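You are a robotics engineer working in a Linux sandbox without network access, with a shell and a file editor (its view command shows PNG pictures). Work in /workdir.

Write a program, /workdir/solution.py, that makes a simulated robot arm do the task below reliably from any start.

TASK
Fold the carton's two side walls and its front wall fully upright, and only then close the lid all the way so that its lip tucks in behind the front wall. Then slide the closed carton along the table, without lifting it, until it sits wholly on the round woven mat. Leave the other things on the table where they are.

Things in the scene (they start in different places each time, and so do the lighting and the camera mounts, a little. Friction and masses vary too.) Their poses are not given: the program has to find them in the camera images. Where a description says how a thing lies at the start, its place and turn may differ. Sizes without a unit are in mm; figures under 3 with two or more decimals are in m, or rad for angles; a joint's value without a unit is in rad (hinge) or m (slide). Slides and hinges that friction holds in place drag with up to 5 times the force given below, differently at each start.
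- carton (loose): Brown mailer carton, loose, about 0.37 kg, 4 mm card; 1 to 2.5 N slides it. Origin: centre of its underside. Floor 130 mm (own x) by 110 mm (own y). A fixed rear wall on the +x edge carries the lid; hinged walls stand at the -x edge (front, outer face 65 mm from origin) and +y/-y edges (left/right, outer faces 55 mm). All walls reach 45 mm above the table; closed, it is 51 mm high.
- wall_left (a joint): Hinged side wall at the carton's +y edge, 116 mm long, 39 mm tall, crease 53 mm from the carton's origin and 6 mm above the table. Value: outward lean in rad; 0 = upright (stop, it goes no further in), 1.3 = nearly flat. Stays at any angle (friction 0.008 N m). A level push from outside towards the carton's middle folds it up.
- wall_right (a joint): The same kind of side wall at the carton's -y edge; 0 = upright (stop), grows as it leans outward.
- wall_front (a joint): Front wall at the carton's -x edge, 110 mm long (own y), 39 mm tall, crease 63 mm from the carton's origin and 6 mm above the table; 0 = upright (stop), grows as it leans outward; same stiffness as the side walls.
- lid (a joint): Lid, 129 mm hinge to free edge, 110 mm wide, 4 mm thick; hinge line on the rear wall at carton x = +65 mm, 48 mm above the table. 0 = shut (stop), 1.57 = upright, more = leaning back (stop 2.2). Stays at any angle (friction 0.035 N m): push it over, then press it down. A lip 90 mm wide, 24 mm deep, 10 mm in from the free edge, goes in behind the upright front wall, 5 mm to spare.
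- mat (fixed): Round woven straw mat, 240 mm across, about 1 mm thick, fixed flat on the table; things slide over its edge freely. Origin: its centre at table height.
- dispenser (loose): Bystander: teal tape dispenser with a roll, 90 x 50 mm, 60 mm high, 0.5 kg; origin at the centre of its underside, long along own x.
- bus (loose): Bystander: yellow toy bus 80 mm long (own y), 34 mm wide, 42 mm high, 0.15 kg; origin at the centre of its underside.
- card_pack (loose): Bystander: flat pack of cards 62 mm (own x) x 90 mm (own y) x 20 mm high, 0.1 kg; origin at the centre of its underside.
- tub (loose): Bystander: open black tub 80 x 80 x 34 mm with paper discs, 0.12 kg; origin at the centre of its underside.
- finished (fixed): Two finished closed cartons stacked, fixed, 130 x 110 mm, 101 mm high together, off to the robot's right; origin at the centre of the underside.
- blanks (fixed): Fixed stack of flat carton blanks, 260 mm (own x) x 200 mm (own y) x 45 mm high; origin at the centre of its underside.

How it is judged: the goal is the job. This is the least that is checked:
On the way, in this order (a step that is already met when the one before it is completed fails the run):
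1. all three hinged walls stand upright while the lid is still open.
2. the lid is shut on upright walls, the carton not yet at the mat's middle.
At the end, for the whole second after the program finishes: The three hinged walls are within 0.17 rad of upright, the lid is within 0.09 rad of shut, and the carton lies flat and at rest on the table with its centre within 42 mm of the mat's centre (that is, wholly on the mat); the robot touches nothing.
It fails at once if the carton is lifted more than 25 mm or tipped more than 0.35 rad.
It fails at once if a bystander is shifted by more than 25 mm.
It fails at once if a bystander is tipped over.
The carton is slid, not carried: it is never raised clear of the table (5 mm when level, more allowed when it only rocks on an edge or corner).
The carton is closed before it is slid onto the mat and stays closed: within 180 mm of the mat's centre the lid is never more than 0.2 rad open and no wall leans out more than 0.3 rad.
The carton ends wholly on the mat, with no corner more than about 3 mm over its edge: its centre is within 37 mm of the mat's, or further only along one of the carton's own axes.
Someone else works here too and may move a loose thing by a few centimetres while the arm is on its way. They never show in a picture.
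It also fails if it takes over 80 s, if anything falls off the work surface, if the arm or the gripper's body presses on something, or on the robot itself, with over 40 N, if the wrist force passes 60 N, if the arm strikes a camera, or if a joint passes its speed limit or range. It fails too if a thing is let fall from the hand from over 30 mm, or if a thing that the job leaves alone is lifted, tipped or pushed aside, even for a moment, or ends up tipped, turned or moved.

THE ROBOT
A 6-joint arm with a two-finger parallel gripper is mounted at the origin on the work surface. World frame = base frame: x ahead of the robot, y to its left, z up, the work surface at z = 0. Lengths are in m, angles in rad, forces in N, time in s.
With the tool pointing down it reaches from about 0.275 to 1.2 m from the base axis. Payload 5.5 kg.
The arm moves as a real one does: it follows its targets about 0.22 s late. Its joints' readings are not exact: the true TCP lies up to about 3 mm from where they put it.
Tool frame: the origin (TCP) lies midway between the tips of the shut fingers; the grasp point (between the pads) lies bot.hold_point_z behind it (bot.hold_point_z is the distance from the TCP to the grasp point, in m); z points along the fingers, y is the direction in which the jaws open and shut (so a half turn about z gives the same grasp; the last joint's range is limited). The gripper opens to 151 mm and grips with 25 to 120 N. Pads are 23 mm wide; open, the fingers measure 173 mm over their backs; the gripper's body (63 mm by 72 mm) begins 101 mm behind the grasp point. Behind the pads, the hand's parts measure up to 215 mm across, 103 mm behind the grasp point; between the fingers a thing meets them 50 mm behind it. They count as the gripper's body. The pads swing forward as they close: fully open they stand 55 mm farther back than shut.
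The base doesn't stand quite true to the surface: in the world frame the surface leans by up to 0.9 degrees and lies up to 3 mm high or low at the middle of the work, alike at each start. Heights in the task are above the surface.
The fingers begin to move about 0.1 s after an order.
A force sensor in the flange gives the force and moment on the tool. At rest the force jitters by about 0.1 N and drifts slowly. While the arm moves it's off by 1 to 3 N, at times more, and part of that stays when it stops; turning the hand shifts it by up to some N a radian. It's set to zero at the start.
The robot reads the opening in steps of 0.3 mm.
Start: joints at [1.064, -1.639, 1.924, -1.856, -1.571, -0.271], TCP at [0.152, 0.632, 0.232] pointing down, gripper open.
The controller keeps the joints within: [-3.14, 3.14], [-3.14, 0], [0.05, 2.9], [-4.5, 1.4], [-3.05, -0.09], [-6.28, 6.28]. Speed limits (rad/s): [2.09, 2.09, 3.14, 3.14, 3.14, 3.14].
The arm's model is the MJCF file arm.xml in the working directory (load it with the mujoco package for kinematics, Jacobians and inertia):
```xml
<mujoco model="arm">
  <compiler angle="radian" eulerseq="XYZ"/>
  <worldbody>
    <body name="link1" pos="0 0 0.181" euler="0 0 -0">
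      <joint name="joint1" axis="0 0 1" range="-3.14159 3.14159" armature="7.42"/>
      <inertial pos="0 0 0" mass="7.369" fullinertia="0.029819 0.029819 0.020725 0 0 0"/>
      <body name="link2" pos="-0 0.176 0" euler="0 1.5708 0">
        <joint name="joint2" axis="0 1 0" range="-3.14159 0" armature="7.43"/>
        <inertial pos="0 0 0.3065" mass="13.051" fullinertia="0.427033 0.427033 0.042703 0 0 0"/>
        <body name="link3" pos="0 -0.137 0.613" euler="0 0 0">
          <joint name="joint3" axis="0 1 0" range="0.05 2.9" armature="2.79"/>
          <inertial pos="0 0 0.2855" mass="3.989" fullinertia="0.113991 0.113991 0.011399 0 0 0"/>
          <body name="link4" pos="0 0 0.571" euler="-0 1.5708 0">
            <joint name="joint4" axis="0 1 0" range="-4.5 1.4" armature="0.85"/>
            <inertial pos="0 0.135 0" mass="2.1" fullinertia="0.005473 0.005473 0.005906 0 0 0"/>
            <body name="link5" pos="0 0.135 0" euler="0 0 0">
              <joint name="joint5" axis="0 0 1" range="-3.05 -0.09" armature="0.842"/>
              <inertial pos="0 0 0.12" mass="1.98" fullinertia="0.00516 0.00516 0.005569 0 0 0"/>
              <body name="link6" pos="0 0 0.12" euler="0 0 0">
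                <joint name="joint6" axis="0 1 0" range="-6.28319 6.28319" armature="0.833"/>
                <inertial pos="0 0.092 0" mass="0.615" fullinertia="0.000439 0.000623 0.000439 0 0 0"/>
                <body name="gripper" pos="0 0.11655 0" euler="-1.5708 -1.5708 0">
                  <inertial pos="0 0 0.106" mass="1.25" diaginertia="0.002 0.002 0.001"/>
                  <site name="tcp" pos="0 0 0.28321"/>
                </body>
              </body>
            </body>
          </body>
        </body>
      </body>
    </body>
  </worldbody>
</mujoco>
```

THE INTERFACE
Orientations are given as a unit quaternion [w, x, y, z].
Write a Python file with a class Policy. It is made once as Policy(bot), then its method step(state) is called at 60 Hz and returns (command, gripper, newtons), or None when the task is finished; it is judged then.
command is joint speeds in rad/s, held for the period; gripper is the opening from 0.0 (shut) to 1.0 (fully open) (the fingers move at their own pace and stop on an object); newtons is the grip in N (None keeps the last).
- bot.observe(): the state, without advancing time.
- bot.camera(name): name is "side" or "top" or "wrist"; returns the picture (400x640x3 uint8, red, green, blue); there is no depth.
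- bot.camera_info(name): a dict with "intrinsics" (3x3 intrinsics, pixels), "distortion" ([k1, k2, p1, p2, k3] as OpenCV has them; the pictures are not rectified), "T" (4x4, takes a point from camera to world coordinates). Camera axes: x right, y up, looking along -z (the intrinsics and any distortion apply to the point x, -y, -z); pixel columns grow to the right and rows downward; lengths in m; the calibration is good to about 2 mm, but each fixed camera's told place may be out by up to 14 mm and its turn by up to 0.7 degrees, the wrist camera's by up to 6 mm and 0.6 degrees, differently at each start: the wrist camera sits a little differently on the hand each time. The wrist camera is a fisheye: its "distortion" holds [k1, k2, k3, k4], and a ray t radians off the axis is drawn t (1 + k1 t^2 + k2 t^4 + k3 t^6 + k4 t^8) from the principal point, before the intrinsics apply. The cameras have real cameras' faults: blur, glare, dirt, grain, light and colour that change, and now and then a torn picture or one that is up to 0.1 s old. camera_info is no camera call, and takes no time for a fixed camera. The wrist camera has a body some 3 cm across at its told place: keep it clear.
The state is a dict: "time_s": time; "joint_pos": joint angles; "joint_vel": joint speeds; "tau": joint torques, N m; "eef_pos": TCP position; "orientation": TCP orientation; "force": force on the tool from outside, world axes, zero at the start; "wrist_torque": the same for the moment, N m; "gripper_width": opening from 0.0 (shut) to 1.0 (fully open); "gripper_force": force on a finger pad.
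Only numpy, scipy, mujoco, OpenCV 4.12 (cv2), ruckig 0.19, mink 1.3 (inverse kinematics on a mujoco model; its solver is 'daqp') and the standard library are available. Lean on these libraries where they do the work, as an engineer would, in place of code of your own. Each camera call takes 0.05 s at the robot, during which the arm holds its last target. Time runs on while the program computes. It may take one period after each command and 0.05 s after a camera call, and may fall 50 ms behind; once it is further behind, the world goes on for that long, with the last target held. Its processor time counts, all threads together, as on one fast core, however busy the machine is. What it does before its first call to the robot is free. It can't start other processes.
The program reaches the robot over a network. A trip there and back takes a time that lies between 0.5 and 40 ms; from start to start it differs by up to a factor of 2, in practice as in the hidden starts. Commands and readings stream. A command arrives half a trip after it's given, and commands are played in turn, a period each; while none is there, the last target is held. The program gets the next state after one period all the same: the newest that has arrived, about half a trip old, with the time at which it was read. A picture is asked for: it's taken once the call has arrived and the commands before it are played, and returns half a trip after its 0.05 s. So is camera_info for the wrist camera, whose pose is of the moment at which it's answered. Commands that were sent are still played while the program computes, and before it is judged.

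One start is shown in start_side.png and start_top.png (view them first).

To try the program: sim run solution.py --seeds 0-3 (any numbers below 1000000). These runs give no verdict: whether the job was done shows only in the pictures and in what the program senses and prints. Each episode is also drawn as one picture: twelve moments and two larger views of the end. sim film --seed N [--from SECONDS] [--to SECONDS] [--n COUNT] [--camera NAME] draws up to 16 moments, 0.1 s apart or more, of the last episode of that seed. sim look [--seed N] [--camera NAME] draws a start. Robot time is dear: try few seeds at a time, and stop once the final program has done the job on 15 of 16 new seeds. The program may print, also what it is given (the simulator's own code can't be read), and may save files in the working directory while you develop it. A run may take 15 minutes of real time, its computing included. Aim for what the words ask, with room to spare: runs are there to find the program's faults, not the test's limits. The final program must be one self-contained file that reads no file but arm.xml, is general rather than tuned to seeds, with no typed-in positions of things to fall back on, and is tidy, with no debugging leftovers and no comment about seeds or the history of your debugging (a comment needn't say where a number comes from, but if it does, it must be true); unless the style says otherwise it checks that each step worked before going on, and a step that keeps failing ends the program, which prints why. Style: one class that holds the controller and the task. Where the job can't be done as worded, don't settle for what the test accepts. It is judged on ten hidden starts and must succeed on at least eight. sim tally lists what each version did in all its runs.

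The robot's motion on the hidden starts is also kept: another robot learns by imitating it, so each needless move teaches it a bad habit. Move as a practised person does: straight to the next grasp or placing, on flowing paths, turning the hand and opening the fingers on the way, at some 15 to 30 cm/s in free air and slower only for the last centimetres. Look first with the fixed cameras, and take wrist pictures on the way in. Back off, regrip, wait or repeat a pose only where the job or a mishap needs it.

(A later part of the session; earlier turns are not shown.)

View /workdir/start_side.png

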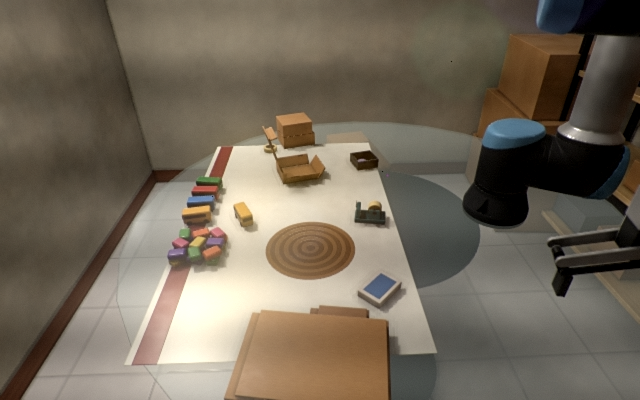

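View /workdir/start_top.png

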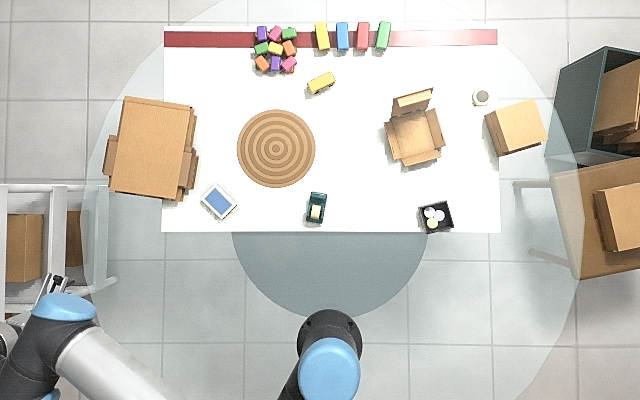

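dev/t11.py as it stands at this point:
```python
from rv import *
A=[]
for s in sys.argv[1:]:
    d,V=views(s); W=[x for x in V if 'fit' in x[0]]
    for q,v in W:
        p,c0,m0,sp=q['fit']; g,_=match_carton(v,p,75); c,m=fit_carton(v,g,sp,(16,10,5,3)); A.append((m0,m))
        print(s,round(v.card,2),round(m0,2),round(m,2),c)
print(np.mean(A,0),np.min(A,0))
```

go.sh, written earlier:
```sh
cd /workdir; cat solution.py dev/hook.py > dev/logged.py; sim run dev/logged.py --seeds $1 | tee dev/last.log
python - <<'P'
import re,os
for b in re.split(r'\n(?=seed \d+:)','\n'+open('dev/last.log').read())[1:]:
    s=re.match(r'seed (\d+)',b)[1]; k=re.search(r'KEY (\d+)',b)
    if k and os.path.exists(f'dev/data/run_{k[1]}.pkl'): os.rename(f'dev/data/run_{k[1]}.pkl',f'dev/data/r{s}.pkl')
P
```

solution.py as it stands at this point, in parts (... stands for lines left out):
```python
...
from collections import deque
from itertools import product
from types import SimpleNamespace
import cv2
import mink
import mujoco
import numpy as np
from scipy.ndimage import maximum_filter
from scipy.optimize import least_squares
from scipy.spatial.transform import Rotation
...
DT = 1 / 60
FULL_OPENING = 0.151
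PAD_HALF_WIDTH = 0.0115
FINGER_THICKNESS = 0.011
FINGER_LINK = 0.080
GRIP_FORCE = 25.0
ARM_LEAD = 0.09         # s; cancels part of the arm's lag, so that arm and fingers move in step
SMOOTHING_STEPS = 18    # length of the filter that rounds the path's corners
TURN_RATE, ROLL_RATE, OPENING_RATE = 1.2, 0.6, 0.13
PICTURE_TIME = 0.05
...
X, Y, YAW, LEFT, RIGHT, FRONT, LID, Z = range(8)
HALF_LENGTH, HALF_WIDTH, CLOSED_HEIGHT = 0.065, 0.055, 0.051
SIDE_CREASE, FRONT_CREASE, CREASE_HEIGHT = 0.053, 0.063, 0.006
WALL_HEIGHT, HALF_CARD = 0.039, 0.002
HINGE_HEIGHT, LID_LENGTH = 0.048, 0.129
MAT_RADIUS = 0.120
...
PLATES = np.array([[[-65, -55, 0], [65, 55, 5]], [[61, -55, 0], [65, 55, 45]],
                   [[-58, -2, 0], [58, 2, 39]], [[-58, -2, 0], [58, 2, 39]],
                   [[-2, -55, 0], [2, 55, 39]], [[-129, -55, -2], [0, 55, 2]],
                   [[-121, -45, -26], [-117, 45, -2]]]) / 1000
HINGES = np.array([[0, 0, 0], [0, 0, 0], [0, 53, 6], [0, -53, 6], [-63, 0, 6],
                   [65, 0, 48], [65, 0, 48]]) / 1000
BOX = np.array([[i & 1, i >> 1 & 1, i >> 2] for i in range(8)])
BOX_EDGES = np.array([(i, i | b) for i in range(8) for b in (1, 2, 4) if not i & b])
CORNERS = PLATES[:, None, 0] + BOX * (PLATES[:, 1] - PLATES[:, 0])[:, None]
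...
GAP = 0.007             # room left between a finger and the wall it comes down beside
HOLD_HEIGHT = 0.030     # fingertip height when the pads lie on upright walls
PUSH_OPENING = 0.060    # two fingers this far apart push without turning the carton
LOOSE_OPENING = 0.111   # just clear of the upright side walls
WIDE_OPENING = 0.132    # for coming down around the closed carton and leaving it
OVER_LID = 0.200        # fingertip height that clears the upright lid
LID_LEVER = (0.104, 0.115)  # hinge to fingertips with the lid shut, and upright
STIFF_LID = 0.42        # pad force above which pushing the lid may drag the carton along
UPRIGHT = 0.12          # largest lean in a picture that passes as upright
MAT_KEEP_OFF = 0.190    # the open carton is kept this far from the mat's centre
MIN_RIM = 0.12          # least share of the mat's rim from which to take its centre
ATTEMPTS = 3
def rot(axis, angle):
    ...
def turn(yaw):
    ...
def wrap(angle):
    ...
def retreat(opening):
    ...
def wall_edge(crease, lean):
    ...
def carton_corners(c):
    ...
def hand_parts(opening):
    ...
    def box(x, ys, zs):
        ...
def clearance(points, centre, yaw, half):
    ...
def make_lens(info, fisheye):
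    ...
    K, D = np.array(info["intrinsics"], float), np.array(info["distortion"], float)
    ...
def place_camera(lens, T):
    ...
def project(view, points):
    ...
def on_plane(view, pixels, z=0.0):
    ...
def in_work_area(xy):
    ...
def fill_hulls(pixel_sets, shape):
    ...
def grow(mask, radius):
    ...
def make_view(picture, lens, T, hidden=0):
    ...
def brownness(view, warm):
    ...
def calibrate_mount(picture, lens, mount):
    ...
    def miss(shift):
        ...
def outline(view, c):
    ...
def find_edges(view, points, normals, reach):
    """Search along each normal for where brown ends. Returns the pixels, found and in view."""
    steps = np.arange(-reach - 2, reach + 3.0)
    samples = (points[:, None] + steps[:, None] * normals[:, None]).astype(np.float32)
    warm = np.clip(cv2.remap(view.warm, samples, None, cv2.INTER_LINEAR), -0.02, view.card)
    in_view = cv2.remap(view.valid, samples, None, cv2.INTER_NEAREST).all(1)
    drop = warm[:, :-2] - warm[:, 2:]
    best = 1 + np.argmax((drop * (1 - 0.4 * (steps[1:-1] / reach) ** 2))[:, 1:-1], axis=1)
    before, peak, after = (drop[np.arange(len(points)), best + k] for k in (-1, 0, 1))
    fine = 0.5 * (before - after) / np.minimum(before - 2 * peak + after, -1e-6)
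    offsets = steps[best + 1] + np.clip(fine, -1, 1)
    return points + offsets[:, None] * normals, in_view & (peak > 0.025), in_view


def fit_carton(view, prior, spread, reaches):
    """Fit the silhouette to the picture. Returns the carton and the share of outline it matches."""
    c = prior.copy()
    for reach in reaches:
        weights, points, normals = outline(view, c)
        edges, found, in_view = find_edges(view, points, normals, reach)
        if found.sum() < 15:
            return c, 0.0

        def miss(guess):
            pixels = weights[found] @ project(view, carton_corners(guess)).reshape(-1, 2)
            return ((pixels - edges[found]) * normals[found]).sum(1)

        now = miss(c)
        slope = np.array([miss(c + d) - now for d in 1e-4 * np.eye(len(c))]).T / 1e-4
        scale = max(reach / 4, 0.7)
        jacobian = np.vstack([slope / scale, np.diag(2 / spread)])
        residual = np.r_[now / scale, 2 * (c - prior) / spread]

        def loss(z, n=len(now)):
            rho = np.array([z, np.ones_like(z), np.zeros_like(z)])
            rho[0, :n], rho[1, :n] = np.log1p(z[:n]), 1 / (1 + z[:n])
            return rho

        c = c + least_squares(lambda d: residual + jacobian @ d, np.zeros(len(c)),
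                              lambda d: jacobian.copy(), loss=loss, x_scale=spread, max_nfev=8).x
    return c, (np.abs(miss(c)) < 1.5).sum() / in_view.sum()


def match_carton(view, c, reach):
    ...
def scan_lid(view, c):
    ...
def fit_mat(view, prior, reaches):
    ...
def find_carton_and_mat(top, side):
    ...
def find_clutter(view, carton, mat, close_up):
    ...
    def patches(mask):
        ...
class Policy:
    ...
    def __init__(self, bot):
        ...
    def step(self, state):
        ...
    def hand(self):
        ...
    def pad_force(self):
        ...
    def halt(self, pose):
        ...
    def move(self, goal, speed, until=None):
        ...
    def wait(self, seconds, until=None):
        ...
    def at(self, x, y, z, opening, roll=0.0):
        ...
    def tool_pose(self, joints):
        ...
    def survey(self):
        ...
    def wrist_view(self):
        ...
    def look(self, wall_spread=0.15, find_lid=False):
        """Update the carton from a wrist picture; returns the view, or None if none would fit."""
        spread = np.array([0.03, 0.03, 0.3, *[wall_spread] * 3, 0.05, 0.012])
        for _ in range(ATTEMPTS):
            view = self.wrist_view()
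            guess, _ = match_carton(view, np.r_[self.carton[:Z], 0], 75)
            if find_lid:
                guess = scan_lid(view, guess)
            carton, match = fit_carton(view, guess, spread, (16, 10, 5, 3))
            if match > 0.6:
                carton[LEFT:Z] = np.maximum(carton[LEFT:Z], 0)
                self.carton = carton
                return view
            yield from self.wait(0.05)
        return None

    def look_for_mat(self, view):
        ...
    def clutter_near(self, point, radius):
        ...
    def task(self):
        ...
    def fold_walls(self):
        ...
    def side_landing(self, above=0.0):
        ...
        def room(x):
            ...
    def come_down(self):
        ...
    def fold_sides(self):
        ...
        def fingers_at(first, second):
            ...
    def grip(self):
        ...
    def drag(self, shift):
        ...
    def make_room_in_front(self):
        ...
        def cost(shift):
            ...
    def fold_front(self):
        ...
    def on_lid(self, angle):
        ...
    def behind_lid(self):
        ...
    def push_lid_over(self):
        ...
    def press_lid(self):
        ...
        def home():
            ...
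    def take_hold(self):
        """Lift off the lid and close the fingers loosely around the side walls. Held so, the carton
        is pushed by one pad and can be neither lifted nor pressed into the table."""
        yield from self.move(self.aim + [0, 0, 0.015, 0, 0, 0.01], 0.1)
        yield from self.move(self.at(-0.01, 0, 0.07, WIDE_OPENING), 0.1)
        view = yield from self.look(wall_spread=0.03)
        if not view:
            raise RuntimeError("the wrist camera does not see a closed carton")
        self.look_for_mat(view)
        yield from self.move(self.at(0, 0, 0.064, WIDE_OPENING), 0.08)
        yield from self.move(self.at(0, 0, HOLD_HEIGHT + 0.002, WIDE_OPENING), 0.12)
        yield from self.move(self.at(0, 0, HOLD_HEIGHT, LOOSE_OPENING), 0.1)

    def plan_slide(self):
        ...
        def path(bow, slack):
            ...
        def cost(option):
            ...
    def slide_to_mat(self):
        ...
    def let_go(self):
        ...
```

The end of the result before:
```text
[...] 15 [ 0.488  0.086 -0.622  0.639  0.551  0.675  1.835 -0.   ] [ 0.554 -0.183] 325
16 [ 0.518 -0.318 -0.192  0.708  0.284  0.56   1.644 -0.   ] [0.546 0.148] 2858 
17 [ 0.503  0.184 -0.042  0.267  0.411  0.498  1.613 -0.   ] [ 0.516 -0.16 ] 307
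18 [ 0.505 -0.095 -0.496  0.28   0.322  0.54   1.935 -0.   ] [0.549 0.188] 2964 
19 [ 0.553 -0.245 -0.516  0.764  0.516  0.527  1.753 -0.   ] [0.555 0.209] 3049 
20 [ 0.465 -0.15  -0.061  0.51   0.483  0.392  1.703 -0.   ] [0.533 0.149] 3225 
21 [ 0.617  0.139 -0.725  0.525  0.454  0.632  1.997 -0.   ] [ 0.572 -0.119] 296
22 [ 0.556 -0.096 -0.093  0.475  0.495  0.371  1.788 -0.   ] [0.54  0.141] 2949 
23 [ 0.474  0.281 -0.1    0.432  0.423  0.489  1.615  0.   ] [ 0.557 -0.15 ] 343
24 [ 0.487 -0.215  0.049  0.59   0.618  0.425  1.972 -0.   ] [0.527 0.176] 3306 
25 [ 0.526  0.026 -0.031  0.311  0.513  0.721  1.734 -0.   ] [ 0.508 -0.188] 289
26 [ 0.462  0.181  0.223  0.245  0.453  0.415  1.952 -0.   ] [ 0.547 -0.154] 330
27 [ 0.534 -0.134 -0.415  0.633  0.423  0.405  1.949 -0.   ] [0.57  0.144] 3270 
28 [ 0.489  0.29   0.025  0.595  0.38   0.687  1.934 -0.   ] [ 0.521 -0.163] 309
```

```bash
cd /workdir; python - <<'E'
t=open('solution.py').read()
def rep(a,b):
    global t
    assert t.count(a)==1,(t.count(a),a); t=t.replace(a,b)
rep("""    warm = np.clip(cv2.remap(view.warm, samples, None, cv2.INTER_LINEAR), -0.02, view.card)
""","""    # A high ceiling tells card from tinted shadow; a low one places a blurred edge more truly.
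    ceiling = view.card if reach > 5 else 0.6 * view.card
    warm = np.clip(cv2.remap(view.warm, samples, None, cv2.INTER_LINEAR), -0.02, ceiling)
""")
rep("def fit_carton(view, prior, spread, reaches):","def fit_carton(view, prior, spread, reaches):")
rep("(np.abs(miss(c)) < 1.5).sum()","(np.abs(miss(c)) < reaches[-1] / 2).sum()")
rep("(16, 10, 5, 3)","(16, 10, 5, 5)")
rep('''        view = yield from self.look(wall_spread=0.03)
        if not view:
            raise RuntimeError("the wrist camera does not see a closed carton")
        self.look_for_mat(view)
        yield from self.move(self.at(0, 0, 0.064, WIDE_OPENING), 0.08)
''','''        yield from self.move(self.at(0, 0, 0.066, WIDE_OPENING), 0.08)
        yield from self.look(wall_spread=0.03)
''')
open('solution.py','w').write(t)
E
cd dev; sed -i 's/(16,10,5,3)/(16,10,5,5)/' t11.py; python t11.py 8 15 18 21 25 28 13; cd ..; bash dev/go.sh 11,20,23,26
```

```text
8 0.39 0.96 0.96 [ 0.496  0.201  0.238  0.52   0.394  0.416  1.678 -0.001]
8 0.43 0.93 0.98 [ 0.496  0.201  0.235  0.526  0.41   0.419  1.681 -0.003]
8 0.47 0.9 0.95 [ 0.495  0.201  0.239  0.51   0.41   0.418  1.681 -0.002]
8 0.36 0.99 0.94 [ 0.501  0.204  0.234  0.035  0.007 -0.021  1.682 -0.002]
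8 0.37 0.82 0.94 [ 0.498  0.203  0.228  0.041  0.001  0.015  1.35  -0.002]
8 0.39 0.98 1.0 [0.499 0.203 0.231 0.035 0.018 0.002 0.003 0.   ]
15 0.37 0.84 0.87 [ 0.492  0.075 -0.634  0.701  0.567  0.652  1.842 -0.003]
15 0.38 0.82 0.85 [ 0.492  0.076 -0.636  0.71   0.587  0.644  1.837 -0.004]
15 0.4 0.91 0.98 [ 0.492  0.077 -0.635  0.709  0.587  0.646  1.838 -0.003]
15 0.45 0.87 0.95 [ 0.497  0.073 -0.643 -0.023  0.02  -0.008  1.823 -0.005]
15 0.23 1.0 1.0 [ 0.496  0.072 -0.637 -0.018 -0.02  -0.007  0.003 -0.001]
18 0.59 0.9 0.84 [ 0.532 -0.088 -0.511  0.351  0.421  0.603  1.939 -0.003]
18 0.59 0.92 0.95 [ 0.532 -0.088 -0.511  0.362  0.443  0.614  1.94  -0.003]
18 0.49 0.86 0.9 [ 0.531 -0.088 -0.512  0.374  0.445  0.618  1.94  -0.002]
18 0.46 0.79 0.96 [ 0.537 -0.091 -0.502  0.046 -0.004 -0.2    1.956 -0.002]
18 0.52 0.9 0.94 [ 0.534 -0.089 -0.515  0.055 -0.007  0.011  1.347 -0.003]
18 0.53 1.0 1.0 [ 0.535 -0.09  -0.519  0.041 -0.    -0.001  0.006 -0.001]
21 0.59 0.77 0.92 [ 0.602  0.126 -0.721  0.546  0.416  0.638  2.009 -0.   ]
21 0.6 0.78 0.93 [ 0.602  0.126 -0.722  0.527  0.405  0.61   2.009  0.001]
21 0.57 0.82 0.91 [ 0.601  0.125 -0.725  0.529  0.384  0.591  2.009  0.001]
21 0.57 0.88 0.87 [ 0.603  0.124 -0.72   0.004  0.035 -0.002  2.045 -0.004]
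21 0.57 0.68 0.86 [ 0.601  0.126 -0.722  0.022  0.012  0.023  1.32  -0.004]
21 0.61 0.38 0.94 [ 0.602  0.124 -0.723  0.023  0.023 -0.022  0.046 -0.005]
21 0.6 0.35 0.81 [ 0.602  0.123 -0.723  0.023  0.038 -0.018  0.006  0.001]
21 0.58 0.78 0.73 [ 0.602  0.123 -0.723  0.023  0.023 -0.016 -0.     0.001]
25 0.43 0.82 0.93 [ 0.537  0.027 -0.042  0.397  0.565  0.79   1.745  0.   ]
25 0.4 0.87 0.91 [ 0.538  0.027 -0.044  0.395  0.585  0.721  1.751  0.001]
25 0.43 0.81 0.89 [ 0.538  0.028 -0.041  0.38   0.594  0.712  1.751 -0.   ]
25 0.47 0.87 0.93 [ 0.538  0.028 -0.049  0.034  0.037 -0.05   1.807 -0.006]
25 0.47 0.74 0.85 [ 0.539  0.028 -0.046  0.019  0.043  0.025  1.312 -0.004]
25 0.38 0.8 0.85 [ 0.54   0.027 -0.068  0.037  0.078 -0.018  0.014 -0.002]
28 0.29 0.91 0.89 [ 0.498  0.274  0.016  0.63   0.417  0.661  1.936 -0.001]
28 0.3 0.94 0.93 [ 0.499  0.275  0.014  0.634  0.444  0.65   1.934 -0.003]
28 0.29 0.92 0.95 [ 0.499  0.275  0.017  0.624  0.435  0.64   1.934 -0.   ]
28 0.35 0.93 0.96 [ 0.512  0.277  0.007 -0.014  0.053 -0.123  1.934 -0.004]
28 0.32 0.79 0.82 [ 0.513  0.275  0.005 -0.028  0.058 -0.105  0.002 -0.   ]
13 0.41 0.94 0.97 [ 0.464 -0.263 -0.134  0.69   0.415  0.615  1.661 -0.002]
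13 0.44 0.92 0.94 [ 0.465 -0.263 -0.131  0.704  0.418  0.63   1.688 -0.003]
13 0.42 0.91 0.94 [ 0.465 -0.263 -0.135  0.702  0.415  0.626  1.68  -0.002]
13 0.41 0.99 0.97 [ 0.472 -0.253 -0.136  0.035  0.028 -0.178  1.656 -0.008]
13 0.36 1.0 1.0 [ 0.471 -0.254 -0.138  0.019  0.032  0.     0.    -0.   ]
[0.853 0.92 ] [0.348 0.735]
seed 11: ran (18.06 s, 0.12 s of it while the program computed)
  peaks (forces smoothed over 0.04 s; joint_speed as a share of its limit): {'wrist_N': 16.21, 'joint_speed': 0.52}
  printed:
    KEY 466510 [ 0.439  0.26  -0.326  0.695  0.459  0.476  1.884  0.   ] [ 0.512 -0.136] mount [  93.05    -2.074 -223.192] n 3
      2.15 fit z=0.210 [ 0.458  0.261 -0.341  0.586  0.443  0.507  1.881 -0.004] 0.94
      2.71 fit z=0.150 [ 0.457  0.262 -0.345  0.565  0.457  0.515  1.882 -0.002] 0.98
      3.16 fit z=0.104 [ 0.457  0.262 -0.343  0.555  0.462  0.519  1.882 -0.003] 0.96
    3.16-4.89 fold_sides hand [ 28.597 108.684] F [-1.4 -2.3 -3.2] [1.6 3.6 1.9] g 2.5
    4.89-7.08 fold_front hand [34.214 60.019] F [ -3.8  -0.5 -22.8] [8.6 3.8 0. ] g 28.6
      8.37 fit z=0.200 [ 0.463  0.262 -0.343  0.019 -0.012 -0.026  1.855  0.001] 0.98
           mat [ 0.525 -0.131] 0.66
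      9.77 fit z=0.154 [ 0.46   0.262 -0.351  0.031 -0.01   0.018  1.331 -0.002] 0.98
    8.37-9.77 push_lid_over hand [154.369  60.019] F [-1.9 -1.8 -1.5] [1.9 0.6 3.1] g 0.8
    9.77-11.50 press_lid hand [51.792 60.019] F [-2.4 -0.1 -1.2] [0.1 2.2 1.6] g 0.7
      12.32 fit z=0.070 [ 0.462  0.261 -0.344  0.019 -0.     0.     0.003 -0.   ] 1.0
    11.50-12.78 take_hold hand [ 44.598 131.718] F [-6.8 -1.4 -5.3] [ 2.5  1.3 12.7] g 8.7
           mat [ 0.53  -0.135] 0.53
    12.78-15.88 slide_to_mat hand [ 26.001 110.955] F [-4.   0.  -1.3] [1.8 5.4 5.3] g 3.3
    end 16.75 [ 0.525 -0.131  0.1   -0.141 -0.     0.132] mat [ 0.53  -0.135] max cpu [0.052 0.052 0.057 0.314]
seed 20: ran (19.03 s, 0.12 s of it while the program computed)
  peaks (forces smoothed over 0.04 s; joint_speed as a share of its limit): {'wrist_N': 17.46, 'joint_speed': 0.48}; upsets: ['carton was moved 26 mm at 2.7 s']
  printed:
    KEY 442320 [ 0.464 -0.15  -0.068  0.537  0.563  0.42   1.729  0.   ] [0.533 0.149] mount [  88.101    0.104 -219.75 ] n 3
      3.44 fit z=0.210 [ 0.447 -0.121 -0.078  0.534  0.529  0.406  1.738 -0.005] 0.95
           mat [0.542 0.16 ] 0.33
      3.99 fit z=0.149 [ 0.447 -0.12  -0.079  0.522  0.547  0.419  1.742 -0.004] 0.97
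           mat [0.54  0.162] 0.22
      4.42 fit z=0.105 [ 0.446 -0.121 -0.08   0.515  0.56   0.423  1.742 -0.004] 0.92
           mat [0.538 0.162] 0.12
    4.42-6.19 fold_sides hand [ 28.551 108.36 ] F [-0.7 -2.6 -3.4] [1.4 5.8 5.3] g 6.4
    6.19-6.69 make_room_in_front hand [ 28.707 107.711] F [  0.   -1.6 -16.8] [9.6 3.8 0. ] g 30.0
    6.69-8.79 fold_front hand [34.419 60.019] F [-4.3 -6.3 -9.9] [1.3 0.6 0.7] g 30.1
      10.08 fit z=0.200 [ 0.452 -0.14  -0.085  0.013  0.005 -0.023  1.696 -0.002] 0.97
           mat [0.541 0.161] 0.8
    10.08-11.20 push_lid_over hand [157.936  60.019] F [-1.4 -1.1 -1.5] [1.9 1.3 2.2] g 0.2
    11.20-12.97 press_lid hand [51.467 60.019] F [-1.7 -1.9 -2.9] [0.5 1.4 1. ] g 1.7
      13.78 fit z=0.070 [ 0.45  -0.14  -0.077  0.013  0.005  0.003 -0.004  0.   ] 1.0
    12.97-14.23 take_hold hand [ 43.732 131.718] F [-5.4 -2.  -7.7] [ 4.2  3.4 11.5] g 9.1
           mat [0.538 0.162] 0.47
    14.23-16.87 slide_to_mat hand [ 26.031 110.955] F [-1.6 -4.4 -1.2] [1.5 0.7 3.7] g 1.5
    end 17.73 [ 0.541  0.161  0.1   -0.293  0.     0.132] mat [0.538 0.162] max cpu [0.061 0.066 0.067 0.324]
seed 23: ran (17.94 s, 0.18 s of it while the program computed)
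  peaks (forces smoothed over 0.04 s; joint_speed as a share of its limit): {'wrist_N': 16.61, 'joint_speed': 0.55}; upsets: ['carton was moved 27 mm at 1.5 s']
  printed:
    KEY 445351 [ 0.474  0.28  -0.087  0.557  0.459  0.522  1.626  0.   ] [ 0.557 -0.15 ] mount [  94.652    4.59  -228.046] n 3
      2.23 fit z=0.210 [ 0.491  0.311 -0.089  0.516  0.463  0.481  1.636  0.004] 0.95
           mat [ 0.556 -0.145] 0.26
      2.80 fit z=0.149 [ 0.49   0.31  -0.092  0.516  0.469  0.478  1.636  0.007] 0.97
      3.23 fit z=0.105 [ 0.488  0.309 -0.092  0.501  0.398  0.465  1.636  0.009] 0.97
    3.23-4.88 fold_sides hand [ 28.401 108.035] F [-1.4 -6.5 -3.9] [1.4 1.2 4.6] g 6.2
    4.88-7.03 fold_front hand [34.516 60.019] F [  0.   -1.3 -27.1] [12.9  5.2  0. ] g 28.1
      8.32 fit z=0.200 [ 0.493  0.315 -0.104  0.039  0.02   0.056  1.631  0.004] 0.91
           mat [ 0.555 -0.143] 0.47
    8.32-9.26 push_lid_over hand [157.745  60.019] F [-0.9 -0.6 -2.1] [2.9 1.4 2. ] g 0.3
    9.26-10.99 press_lid hand [51.729 60.019] F [-3.3 -1.4 -1.8] [0.  1.1 1.3] g 1.4
      11.81 fit z=0.070 [ 0.489  0.315 -0.106  0.05   0.02   0.032  0.029  0.008] 1.0
    10.99-12.26 take_hold hand [ 43.757 131.718] F [-6.5 -2.2 -5.7] [ 2.6  1.5 11.4] g 8.4
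           mat [ 0.553 -0.135] 0.5
    12.26-15.78 slide_to_mat hand [ 25.945 110.955] F [-0.9 -4.8 -1.5] [1.4 3.9 3.4] g 3.2
    end 16.64 [ 0.555 -0.143  0.1   -0.106 -0.     0.132] mat [ 0.553 -0.135] max cpu [0.049 0.063 0.07  0.339]
seed 26: ran (17.94 s, 0.16 s of it while the program computed)
  peaks (forces smoothed over 0.04 s; joint_speed as a share of its limit): {'wrist_N': 18.07, 'joint_speed': 0.58}
  printed:
    KEY 084009 [ 0.46   0.18   0.229  0.357  0.503  0.437  1.991 -0.   ] [ 0.55  -0.154] mount [  92.988    1.612 -220.59 ] n 3
      2.49 fit z=0.210 [ 0.477  0.173  0.226  0.368  0.508  0.455  1.99  -0.001] 0.94
           mat [ 0.566 -0.165] 0.35
      3.04 fit z=0.150 [ 0.476  0.173  0.225  0.371  0.526  0.45   1.99  -0.002] 0.98
           mat [ 0.565 -0.165] 0.21
      3.48 fit z=0.104 [ 0.475  0.173  0.225  0.366  0.503  0.45   1.99  -0.001] 0.92
    3.48-5.08 fold_sides hand [ 28.587 108.36 ] F [-2.8 -1.3 -1.9] [1.1 6.8 6.2] g 6.6
    5.08-7.22 fold_front hand [34.381 60.019] F [  0.   -1.1 -25.8] [12.3  1.1  0. ] g 28.2
      8.50 fit z=0.200 [ 0.481  0.174  0.218  0.008 -0.001  0.02   1.999 -0.001] 0.96
           mat [ 0.566 -0.164] 0.62
      10.10 fit z=0.155 [ 0.48   0.175  0.217 -0.004  0.005  0.038  1.334  0.001] 0.96
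    8.50-10.10 push_lid_over hand [155.123  60.019] F [-0.7 -1.8 -2. ] [3.6 1.4 2. ] g 1.1
    10.10-11.82 press_lid hand [51.842 60.019] F [-2.4 -2.2 -1.7] [1.5 0.1 1.3] g 0.9
      12.64 fit z=0.070 [ 0.479  0.174  0.219  0.008 -0.     0.013  0.002 -0.001] 0.98
    11.82-13.09 take_hold hand [ 43.742 131.718] F [-7.7 -1.3 -6.8] [ 3.1  1.7 13.1] g 9.5
           mat [ 0.569 -0.162] 0.53
    13.09-15.78 slide_to_mat hand [ 25.947 110.955] F [-2.6 -0.1 -1.6] [0.7 4.7 2.7] g 1.4
    end 16.64 [ 0.566 -0.164  0.1    0.219 -0.001  0.132] mat [ 0.569 -0.162] max cpu [0.061 0.067 0.073 0.341]
seed 11 drawn, picture: /workdir/pics/film_38_11.png
seed 20 drawn, picture: /workdir/pics/film_38_20.png
seed 23 drawn, picture: /workdir/pics/film_38_23.png
seed 26 drawn, picture: /workdir/pics/film_38_26.png
4 run
```

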